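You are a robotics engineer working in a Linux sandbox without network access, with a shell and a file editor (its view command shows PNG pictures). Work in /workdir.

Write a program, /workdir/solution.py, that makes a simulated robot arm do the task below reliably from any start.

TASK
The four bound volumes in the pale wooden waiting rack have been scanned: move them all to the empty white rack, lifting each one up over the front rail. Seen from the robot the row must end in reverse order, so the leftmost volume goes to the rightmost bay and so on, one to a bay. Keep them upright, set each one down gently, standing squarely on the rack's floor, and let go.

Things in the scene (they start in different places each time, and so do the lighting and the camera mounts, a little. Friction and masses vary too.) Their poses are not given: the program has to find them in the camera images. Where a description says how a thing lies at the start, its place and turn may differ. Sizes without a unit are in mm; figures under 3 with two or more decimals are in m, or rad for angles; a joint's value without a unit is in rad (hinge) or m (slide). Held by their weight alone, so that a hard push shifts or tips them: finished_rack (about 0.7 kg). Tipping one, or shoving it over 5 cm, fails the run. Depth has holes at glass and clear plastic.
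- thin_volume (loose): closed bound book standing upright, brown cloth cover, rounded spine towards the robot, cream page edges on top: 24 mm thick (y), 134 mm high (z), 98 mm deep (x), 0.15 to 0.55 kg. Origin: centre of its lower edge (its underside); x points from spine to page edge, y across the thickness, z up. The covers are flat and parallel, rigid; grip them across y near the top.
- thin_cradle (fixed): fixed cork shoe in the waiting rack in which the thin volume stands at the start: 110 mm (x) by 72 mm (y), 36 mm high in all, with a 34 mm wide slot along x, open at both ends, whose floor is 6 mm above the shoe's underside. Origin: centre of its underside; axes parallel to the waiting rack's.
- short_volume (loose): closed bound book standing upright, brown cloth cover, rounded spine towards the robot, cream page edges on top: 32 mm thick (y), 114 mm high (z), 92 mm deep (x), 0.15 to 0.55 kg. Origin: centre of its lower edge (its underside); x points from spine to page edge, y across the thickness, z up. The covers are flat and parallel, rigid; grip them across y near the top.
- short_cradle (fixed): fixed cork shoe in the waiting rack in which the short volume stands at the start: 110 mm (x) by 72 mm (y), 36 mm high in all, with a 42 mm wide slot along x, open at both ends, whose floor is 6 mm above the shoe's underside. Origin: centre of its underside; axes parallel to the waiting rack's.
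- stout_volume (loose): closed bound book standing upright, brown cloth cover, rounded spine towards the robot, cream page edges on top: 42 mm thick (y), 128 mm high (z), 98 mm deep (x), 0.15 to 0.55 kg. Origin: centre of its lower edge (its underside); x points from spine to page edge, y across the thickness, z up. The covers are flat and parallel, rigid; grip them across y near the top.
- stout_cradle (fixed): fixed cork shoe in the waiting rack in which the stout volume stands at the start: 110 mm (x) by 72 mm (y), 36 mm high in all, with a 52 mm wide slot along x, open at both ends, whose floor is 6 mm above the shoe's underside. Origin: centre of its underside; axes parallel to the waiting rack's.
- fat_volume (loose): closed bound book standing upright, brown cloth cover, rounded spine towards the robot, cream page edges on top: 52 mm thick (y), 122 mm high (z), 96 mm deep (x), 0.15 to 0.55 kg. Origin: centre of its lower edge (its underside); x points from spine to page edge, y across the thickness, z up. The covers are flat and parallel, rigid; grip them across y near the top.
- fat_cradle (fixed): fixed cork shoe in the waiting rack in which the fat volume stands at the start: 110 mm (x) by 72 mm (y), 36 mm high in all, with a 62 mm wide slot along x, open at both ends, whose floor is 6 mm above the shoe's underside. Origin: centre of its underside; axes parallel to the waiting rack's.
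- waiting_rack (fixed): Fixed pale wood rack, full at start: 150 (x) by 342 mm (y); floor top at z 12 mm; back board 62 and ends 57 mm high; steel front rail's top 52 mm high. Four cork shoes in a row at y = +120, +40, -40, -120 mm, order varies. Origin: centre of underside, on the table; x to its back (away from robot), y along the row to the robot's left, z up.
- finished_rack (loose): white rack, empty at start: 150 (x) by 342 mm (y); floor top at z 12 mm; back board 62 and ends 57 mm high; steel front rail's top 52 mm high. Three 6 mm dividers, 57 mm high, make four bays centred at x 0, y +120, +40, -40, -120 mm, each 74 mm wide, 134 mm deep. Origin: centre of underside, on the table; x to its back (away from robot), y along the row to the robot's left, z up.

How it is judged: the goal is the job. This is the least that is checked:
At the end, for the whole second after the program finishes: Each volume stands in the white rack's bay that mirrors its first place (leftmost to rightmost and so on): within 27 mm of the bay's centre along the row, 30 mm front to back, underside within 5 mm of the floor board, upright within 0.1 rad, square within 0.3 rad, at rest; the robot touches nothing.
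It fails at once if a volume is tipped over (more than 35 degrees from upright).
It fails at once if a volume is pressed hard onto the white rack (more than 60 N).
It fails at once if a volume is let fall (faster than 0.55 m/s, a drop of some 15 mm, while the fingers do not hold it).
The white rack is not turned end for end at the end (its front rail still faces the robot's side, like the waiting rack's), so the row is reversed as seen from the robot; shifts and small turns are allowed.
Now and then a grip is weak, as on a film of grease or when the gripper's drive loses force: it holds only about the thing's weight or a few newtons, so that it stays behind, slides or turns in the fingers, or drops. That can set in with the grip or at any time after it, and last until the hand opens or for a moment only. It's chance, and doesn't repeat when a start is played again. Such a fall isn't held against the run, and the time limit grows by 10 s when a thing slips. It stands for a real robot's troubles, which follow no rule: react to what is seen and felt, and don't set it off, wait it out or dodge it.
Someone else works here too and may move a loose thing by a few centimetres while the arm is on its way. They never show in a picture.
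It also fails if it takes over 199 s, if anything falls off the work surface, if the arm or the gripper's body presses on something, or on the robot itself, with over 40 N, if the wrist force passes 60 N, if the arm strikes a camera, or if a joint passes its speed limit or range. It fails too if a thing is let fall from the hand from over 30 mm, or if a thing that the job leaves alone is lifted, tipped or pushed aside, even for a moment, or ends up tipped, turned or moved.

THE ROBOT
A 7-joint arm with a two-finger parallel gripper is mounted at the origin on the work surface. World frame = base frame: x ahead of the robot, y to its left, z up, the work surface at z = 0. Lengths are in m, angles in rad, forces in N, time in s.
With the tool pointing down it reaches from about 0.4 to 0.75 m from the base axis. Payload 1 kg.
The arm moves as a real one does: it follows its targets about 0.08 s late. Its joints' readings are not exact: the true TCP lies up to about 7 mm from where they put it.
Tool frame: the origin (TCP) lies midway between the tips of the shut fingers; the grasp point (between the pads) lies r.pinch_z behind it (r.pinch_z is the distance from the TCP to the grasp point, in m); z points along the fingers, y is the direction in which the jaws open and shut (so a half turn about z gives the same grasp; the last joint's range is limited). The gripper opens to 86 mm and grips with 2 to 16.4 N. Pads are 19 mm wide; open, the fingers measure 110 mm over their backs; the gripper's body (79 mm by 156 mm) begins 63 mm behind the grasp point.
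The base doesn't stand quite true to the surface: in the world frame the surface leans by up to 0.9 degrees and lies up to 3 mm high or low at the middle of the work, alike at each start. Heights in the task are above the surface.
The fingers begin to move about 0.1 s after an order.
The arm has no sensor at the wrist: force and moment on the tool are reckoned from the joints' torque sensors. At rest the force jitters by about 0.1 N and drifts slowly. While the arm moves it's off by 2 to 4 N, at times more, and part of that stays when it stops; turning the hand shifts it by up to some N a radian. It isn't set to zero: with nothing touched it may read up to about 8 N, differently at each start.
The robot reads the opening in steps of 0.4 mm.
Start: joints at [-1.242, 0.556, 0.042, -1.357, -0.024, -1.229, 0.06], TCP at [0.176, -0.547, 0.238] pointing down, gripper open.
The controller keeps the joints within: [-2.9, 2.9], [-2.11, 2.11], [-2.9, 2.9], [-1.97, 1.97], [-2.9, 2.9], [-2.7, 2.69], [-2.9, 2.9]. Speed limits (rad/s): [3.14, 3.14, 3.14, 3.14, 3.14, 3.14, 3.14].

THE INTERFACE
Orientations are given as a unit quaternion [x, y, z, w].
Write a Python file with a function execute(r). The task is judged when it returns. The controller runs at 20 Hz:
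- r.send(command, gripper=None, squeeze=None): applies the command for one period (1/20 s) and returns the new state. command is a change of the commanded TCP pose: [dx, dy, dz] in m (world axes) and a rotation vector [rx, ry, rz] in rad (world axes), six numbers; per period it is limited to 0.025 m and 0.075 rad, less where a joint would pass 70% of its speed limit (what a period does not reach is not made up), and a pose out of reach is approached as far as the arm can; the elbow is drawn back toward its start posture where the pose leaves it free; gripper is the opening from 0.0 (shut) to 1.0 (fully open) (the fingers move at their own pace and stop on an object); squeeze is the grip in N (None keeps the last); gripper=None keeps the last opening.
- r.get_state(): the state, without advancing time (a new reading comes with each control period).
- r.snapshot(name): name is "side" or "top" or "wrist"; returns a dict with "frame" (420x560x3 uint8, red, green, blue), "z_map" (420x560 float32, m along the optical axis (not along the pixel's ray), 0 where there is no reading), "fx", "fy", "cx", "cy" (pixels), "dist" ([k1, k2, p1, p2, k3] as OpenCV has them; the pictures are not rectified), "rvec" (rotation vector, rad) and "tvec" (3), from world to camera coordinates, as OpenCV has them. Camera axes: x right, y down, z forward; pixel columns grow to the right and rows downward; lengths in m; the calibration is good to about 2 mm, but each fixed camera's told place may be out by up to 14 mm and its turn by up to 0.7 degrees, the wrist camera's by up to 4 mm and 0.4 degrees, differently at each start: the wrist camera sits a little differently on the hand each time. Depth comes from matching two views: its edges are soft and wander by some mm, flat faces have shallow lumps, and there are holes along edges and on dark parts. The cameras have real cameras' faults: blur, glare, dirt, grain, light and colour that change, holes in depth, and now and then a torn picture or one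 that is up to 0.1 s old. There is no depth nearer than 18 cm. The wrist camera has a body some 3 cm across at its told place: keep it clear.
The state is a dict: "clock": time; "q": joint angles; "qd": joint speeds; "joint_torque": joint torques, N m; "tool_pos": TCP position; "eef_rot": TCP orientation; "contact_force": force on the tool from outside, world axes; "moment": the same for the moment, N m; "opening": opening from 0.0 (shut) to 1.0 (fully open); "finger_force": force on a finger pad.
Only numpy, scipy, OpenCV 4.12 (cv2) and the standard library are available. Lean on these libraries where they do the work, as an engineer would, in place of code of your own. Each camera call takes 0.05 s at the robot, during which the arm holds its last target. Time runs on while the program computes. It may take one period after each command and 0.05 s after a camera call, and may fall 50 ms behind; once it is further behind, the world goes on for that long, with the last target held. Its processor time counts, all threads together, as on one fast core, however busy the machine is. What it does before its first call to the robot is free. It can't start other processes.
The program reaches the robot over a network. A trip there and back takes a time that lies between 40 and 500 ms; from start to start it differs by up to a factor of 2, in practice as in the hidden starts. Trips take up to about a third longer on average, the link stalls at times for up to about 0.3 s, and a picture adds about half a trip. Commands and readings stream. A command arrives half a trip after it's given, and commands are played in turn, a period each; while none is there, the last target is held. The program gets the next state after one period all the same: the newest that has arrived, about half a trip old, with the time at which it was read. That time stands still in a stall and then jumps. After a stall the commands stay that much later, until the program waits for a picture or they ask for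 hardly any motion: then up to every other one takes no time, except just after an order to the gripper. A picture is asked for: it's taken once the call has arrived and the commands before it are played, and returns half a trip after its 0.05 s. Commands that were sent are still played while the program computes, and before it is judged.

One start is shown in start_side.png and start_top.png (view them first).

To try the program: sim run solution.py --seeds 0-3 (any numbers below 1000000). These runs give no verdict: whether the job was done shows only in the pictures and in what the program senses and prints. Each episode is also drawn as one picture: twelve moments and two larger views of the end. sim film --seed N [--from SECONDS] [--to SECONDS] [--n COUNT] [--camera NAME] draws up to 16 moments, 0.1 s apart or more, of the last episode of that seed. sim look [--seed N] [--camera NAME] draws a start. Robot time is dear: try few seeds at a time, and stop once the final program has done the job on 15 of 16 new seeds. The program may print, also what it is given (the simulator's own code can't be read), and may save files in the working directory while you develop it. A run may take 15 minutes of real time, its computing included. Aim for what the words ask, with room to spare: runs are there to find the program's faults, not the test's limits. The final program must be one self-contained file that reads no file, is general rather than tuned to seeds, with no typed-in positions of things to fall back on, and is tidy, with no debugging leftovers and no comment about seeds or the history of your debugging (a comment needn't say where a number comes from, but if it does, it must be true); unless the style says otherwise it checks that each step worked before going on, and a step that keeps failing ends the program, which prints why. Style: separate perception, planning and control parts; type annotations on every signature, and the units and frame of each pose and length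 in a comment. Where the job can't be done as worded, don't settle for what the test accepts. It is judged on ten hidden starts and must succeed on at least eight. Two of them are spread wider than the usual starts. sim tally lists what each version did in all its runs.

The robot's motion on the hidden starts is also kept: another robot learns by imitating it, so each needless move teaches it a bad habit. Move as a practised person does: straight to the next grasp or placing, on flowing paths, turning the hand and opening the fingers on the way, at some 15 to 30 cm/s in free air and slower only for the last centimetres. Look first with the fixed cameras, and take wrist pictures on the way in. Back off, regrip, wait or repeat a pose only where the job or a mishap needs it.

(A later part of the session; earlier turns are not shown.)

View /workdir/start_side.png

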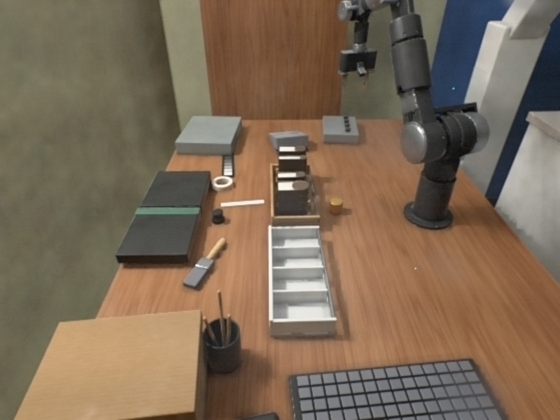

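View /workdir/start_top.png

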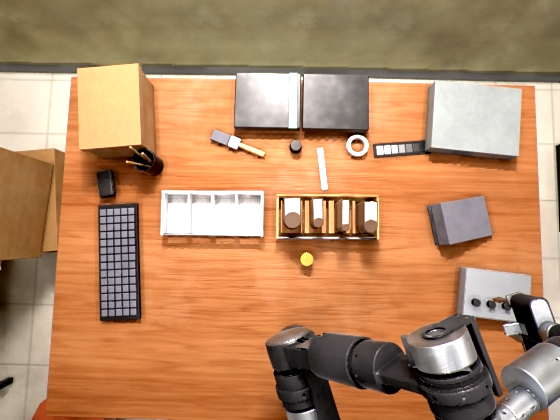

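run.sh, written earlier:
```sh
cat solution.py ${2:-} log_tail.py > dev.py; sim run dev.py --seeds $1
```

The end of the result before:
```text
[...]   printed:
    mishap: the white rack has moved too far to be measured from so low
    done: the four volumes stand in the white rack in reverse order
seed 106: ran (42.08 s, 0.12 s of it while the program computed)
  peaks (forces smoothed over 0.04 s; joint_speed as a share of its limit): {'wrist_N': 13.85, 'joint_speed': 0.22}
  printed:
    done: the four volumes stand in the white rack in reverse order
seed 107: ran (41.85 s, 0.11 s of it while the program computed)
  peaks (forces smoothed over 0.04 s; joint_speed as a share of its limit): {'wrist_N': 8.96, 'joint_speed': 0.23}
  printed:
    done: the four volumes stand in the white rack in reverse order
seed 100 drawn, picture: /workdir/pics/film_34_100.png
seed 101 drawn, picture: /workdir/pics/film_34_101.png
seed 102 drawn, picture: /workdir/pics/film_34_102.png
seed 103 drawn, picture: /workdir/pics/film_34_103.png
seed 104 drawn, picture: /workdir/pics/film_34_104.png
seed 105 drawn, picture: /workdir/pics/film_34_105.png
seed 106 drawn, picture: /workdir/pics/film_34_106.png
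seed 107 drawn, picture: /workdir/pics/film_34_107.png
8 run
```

```bash
cd /workdir; sim run solution.py --seeds 108-115; cat > m.py <<'E'
import cv2,glob,numpy as np
for name,rng in(('a.png',range(100,108)),('b.png',range(108,116))):
    T=[]
    for s in rng:
        im=cv2.imread(sorted(glob.glob(f'pics/film_*_{s}.png'))[-1]);t=cv2.resize(im[675:,:600][40:320],(480,224));cv2.putText(t,str(s),(5,215),0,.7,(0,255,0),2)
        T.append(np.hstack([t,cv2.resize(im[675:,600:][60:340,100:520],(336,224))]))
    cv2.imwrite(name,np.vstack([np.hstack(T[i:i+2]) for i in range(0,8,2)]))
E
python3 m.py
```

View /workdir/a.png

View /workdir/b.png

```text
seed 108: ran (48.42 s, 0.07 s of it while the program computed)
  peaks (forces smoothed over 0.04 s; joint_speed as a share of its limit): {'wrist_N': 12.15, 'joint_speed': 0.25}; upsets: ['finished_rack was moved 27 mm at 2.2 s']
  printed:
    mishap: the short volume slipped out of the hand
    mishap: the short volume slipped out of the hand
    done: the four volumes stand in the white rack in reverse order
seed 109: ran (41.08 s, 0.23 s of it while the program computed)
  peaks (forces smoothed over 0.04 s; joint_speed as a share of its limit): {'wrist_N': 10.75, 'joint_speed': 0.23}
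  printed:
    done: the four volumes stand in the white rack in reverse order
seed 110: ran (41.84 s, 0.2 s of it while the program computed)
  peaks (forces smoothed over 0.04 s; joint_speed as a share of its limit): {'wrist_N': 13.02, 'joint_speed': 0.22}
  printed:
    done: the four volumes stand in the white rack in reverse order
seed 111: ran (43.78 s)
  peaks (forces smoothed over 0.04 s; joint_speed as a share of its limit): {'wrist_N': 20.44, 'joint_speed': 0.22}
  printed:
    done: the four volumes stand in the white rack in reverse order
seed 112: ran (41.12 s, 0.16 s of it while the program computed)
  peaks (forces smoothed over 0.04 s; joint_speed as a share of its limit): {'wrist_N': 10.76, 'joint_speed': 0.22}
  printed:
    done: the four volumes stand in the white rack in reverse order
seed 113: ran (42.55 s, 0.19 s of it while the program computed)
  peaks (forces smoothed over 0.04 s; joint_speed as a share of its limit): {'wrist_N': 9.35, 'joint_speed': 0.21}
  printed:
    done: the four volumes stand in the white rack in reverse order
seed 114: ran (44.93 s, 0.17 s of it while the program computed)
  peaks (forces smoothed over 0.04 s; joint_speed as a share of its limit): {'wrist_N': 12.16, 'joint_speed': 0.22}
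  printed:
    done: the four volumes stand in the white rack in reverse order
seed 115: ran (41.95 s, 0.18 s of it while the program computed)
  peaks (forces smoothed over 0.04 s; joint_speed as a share of its limit): {'wrist_N': 11.76, 'joint_speed': 0.23}
  printed:
    done: the four volumes stand in the white rack in reverse order
seed 108 drawn, picture: /workdir/pics/film_42_108.png
seed 109 drawn, picture: /workdir/pics/film_42_109.png
seed 110 drawn, picture: /workdir/pics/film_42_110.png
seed 111 drawn, picture: /workdir/pics/film_42_111.png
seed 112 drawn, picture: /workdir/pics/film_42_112.png
seed 113 drawn, picture: /workdir/pics/film_42_113.png
seed 114 drawn, picture: /workdir/pics/film_42_114.png
seed 115 drawn, picture: /workdir/pics/film_42_115.png
8 run
```

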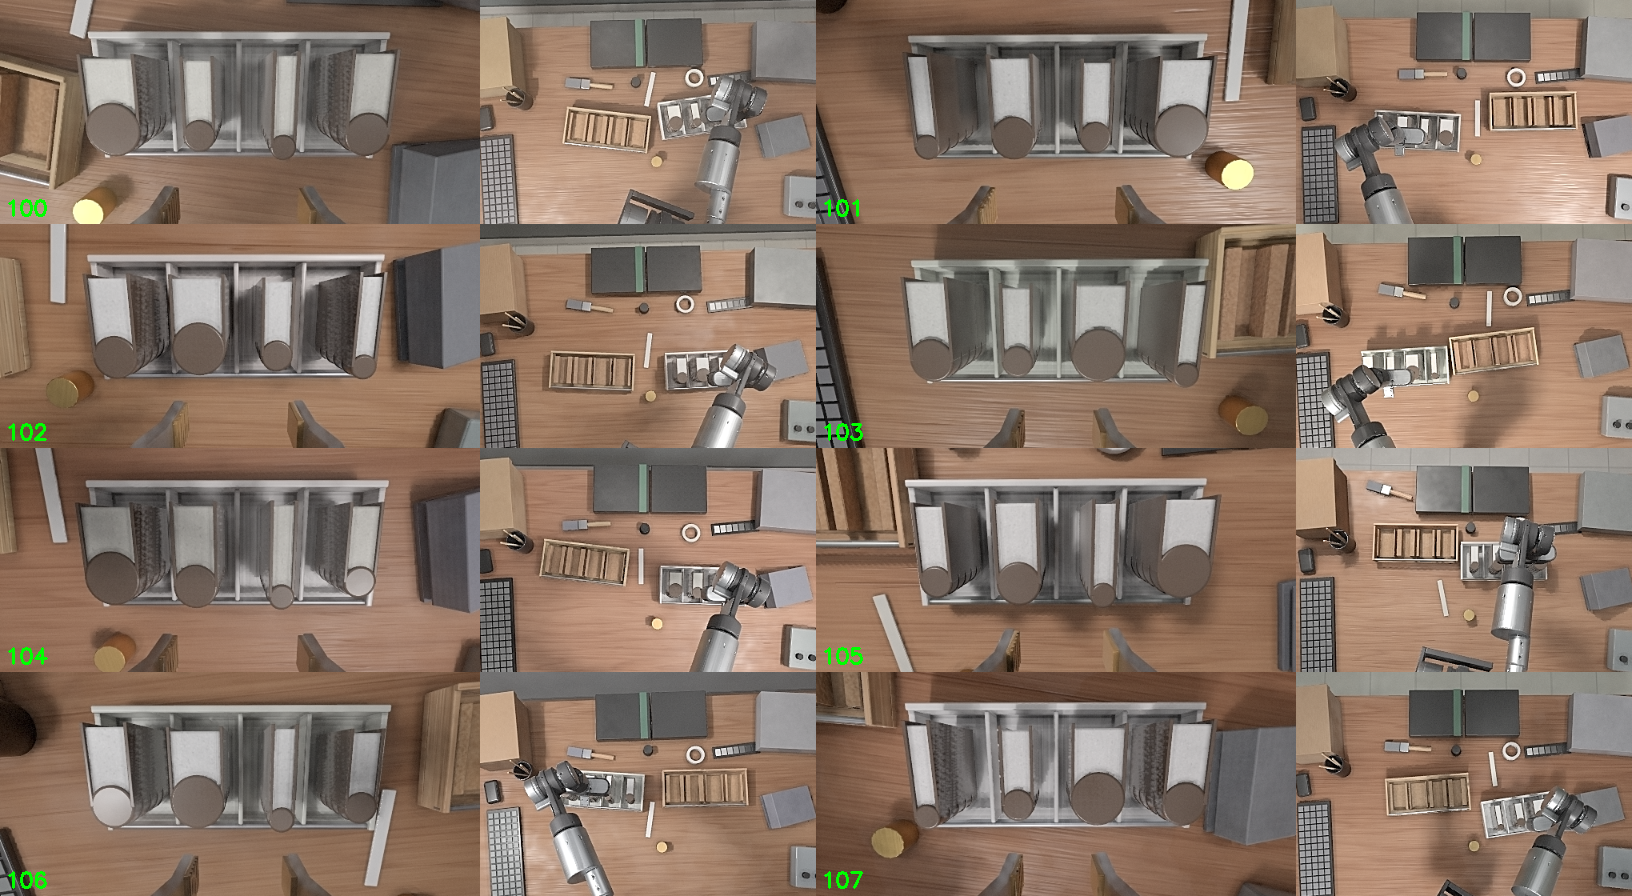

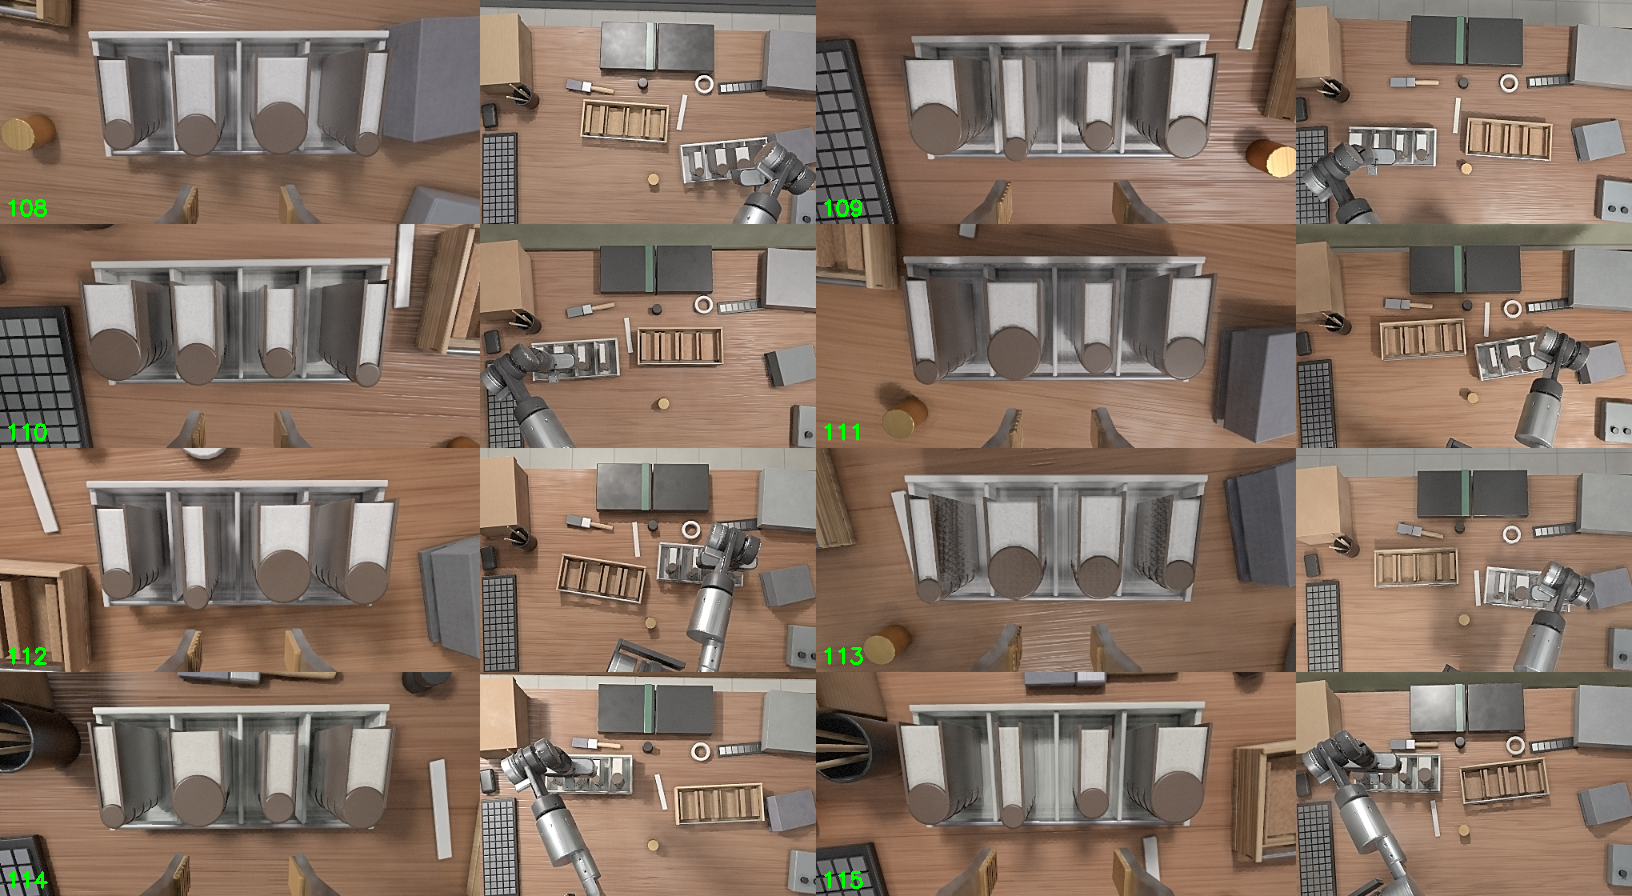

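```bash
cd /workdir; sim tally | tail -4; for s in 100 101 108 114; do sim look --seed $s --camera top; done | awk '{print $2}' > l.txt; python3 -c "
import cv2,numpy as np
I=[cv2.resize(cv2.imread(f.strip())[140:270,120:450],None,fx=2.4,fy=2.4,interpolation=cv2.INTER_CUBIC) for f in open('l.txt')]
cv2.imwrite('a.png',np.vstack([np.hstack(I[:2]),np.hstack(I[2:])]))"; sim film --seed 108 --from 33 --to 44 --n 16 --camera side | tee f.txt; cp $(grep -o '/workdir[^ ]*png' f.txt) b.png
```

View /workdir/a.png

View /workdir/b.png

```text
version 5, dev.py: 3 runs, on seeds 16-18; peak wrist force 46 N, highest fall 49 mm, largest shift of a thing to be left alone 20 mm
version 6, dev.py: 2 runs, on seeds 19-20; peak wrist force 25 N, highest fall 1 mm, largest shift of a thing to be left alone 0 mm
version 7, dev.py: 1 runs, on seeds 20; peak wrist force 31 N, highest fall 0 mm, largest shift of a thing to be left alone 0 mm
version 8, solution.py as it stands: 16 runs, on seeds 100-115; peak wrist force 20 N, highest fall 0 mm, largest shift of a thing to be left alone 0 mm
picture: /workdir/pics/part_0_108.png
```

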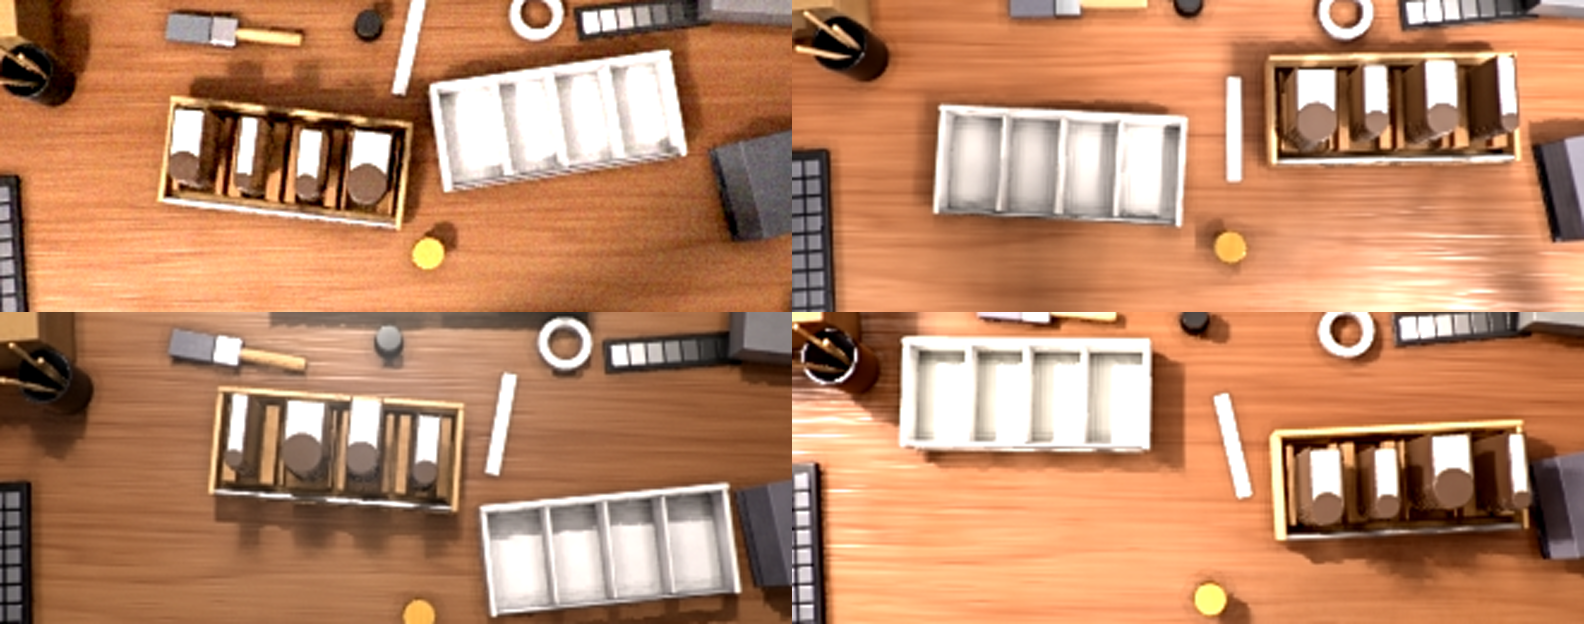

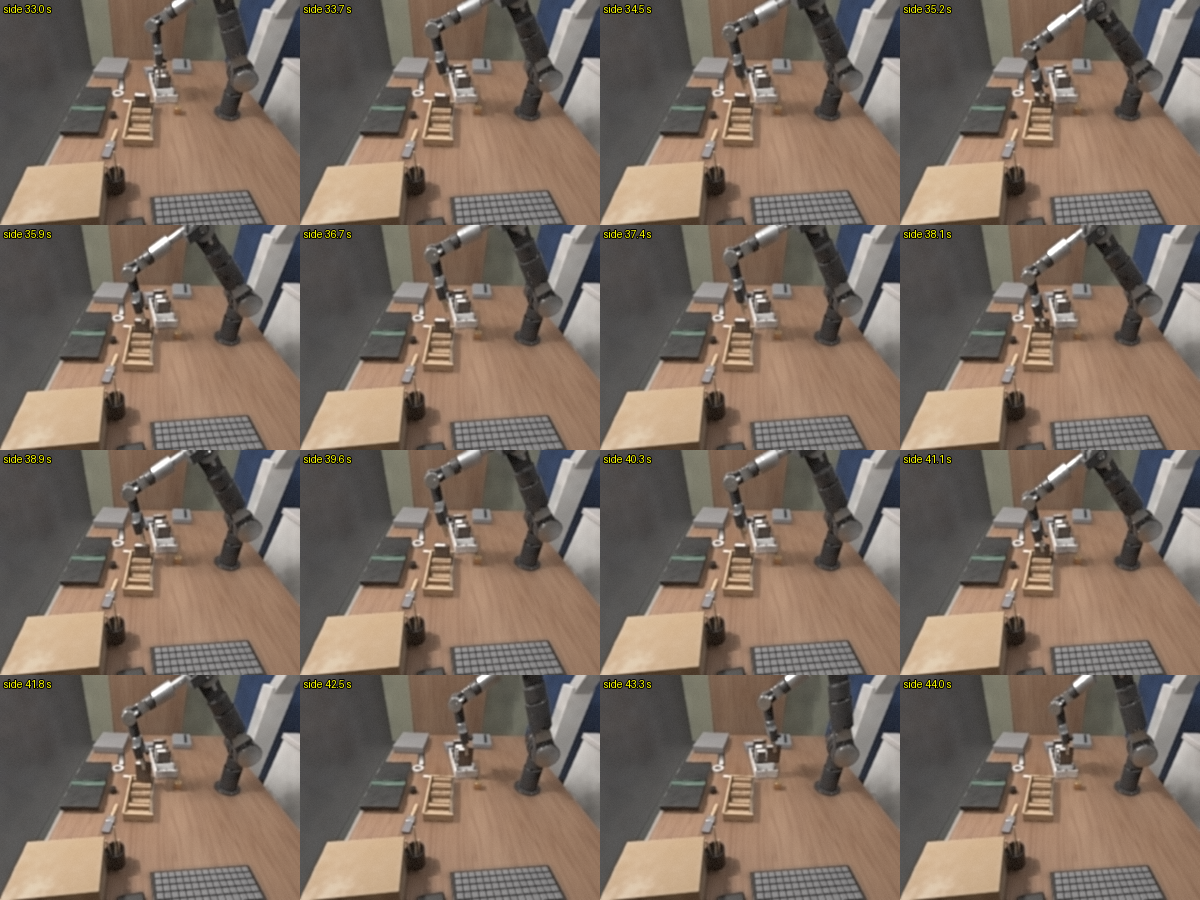

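```bash
cd /workdir; sim tally; mkdir -p devel; mv an.py dbg.py dev.py draft*.py dv.py inj*.py log_tail.py m.py perc.py pr.py probe.py run.sh t.py v.py vl.py data devel/; rm -rf a.png b.png c.png l.txt f.txt __pycache__; ls
```

```text
version 1, probe.py: 4 runs, on seeds 0-3; peak wrist force 0 N, highest fall 0 mm, largest shift of a thing to be left alone 0 mm
version 2, draft.py: 2 runs, on seeds 0-1; peak wrist force 24 N, highest fall 0 mm, largest shift of a thing to be left alone 0 mm
version 3, dev.py: 6 runs, on seeds 2-7; peak wrist force 21 N, highest fall 0 mm, largest shift of a thing to be left alone 0 mm
version 4, dev.py: 8 runs, on seeds 8-15; peak wrist force 26 N, highest fall 0 mm, largest shift of a thing to be left alone 0 mm
version 5, dev.py: 3 runs, on seeds 16-18; peak wrist force 46 N, highest fall 49 mm, largest shift of a thing to be left alone 20 mm
version 6, dev.py: 2 runs, on seeds 19-20; peak wrist force 25 N, highest fall 1 mm, largest shift of a thing to be left alone 0 mm
version 7, dev.py: 1 runs, on seeds 20; peak wrist force 31 N, highest fall 0 mm, largest shift of a thing to be left alone 0 mm
version 8, solution.py as it stands: 16 runs, on seeds 100-115; peak wrist force 20 N, highest fall 0 mm, largest shift of a thing to be left alone 0 mm
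devel
pics
solution.py
start_side.png
start_top.png
```

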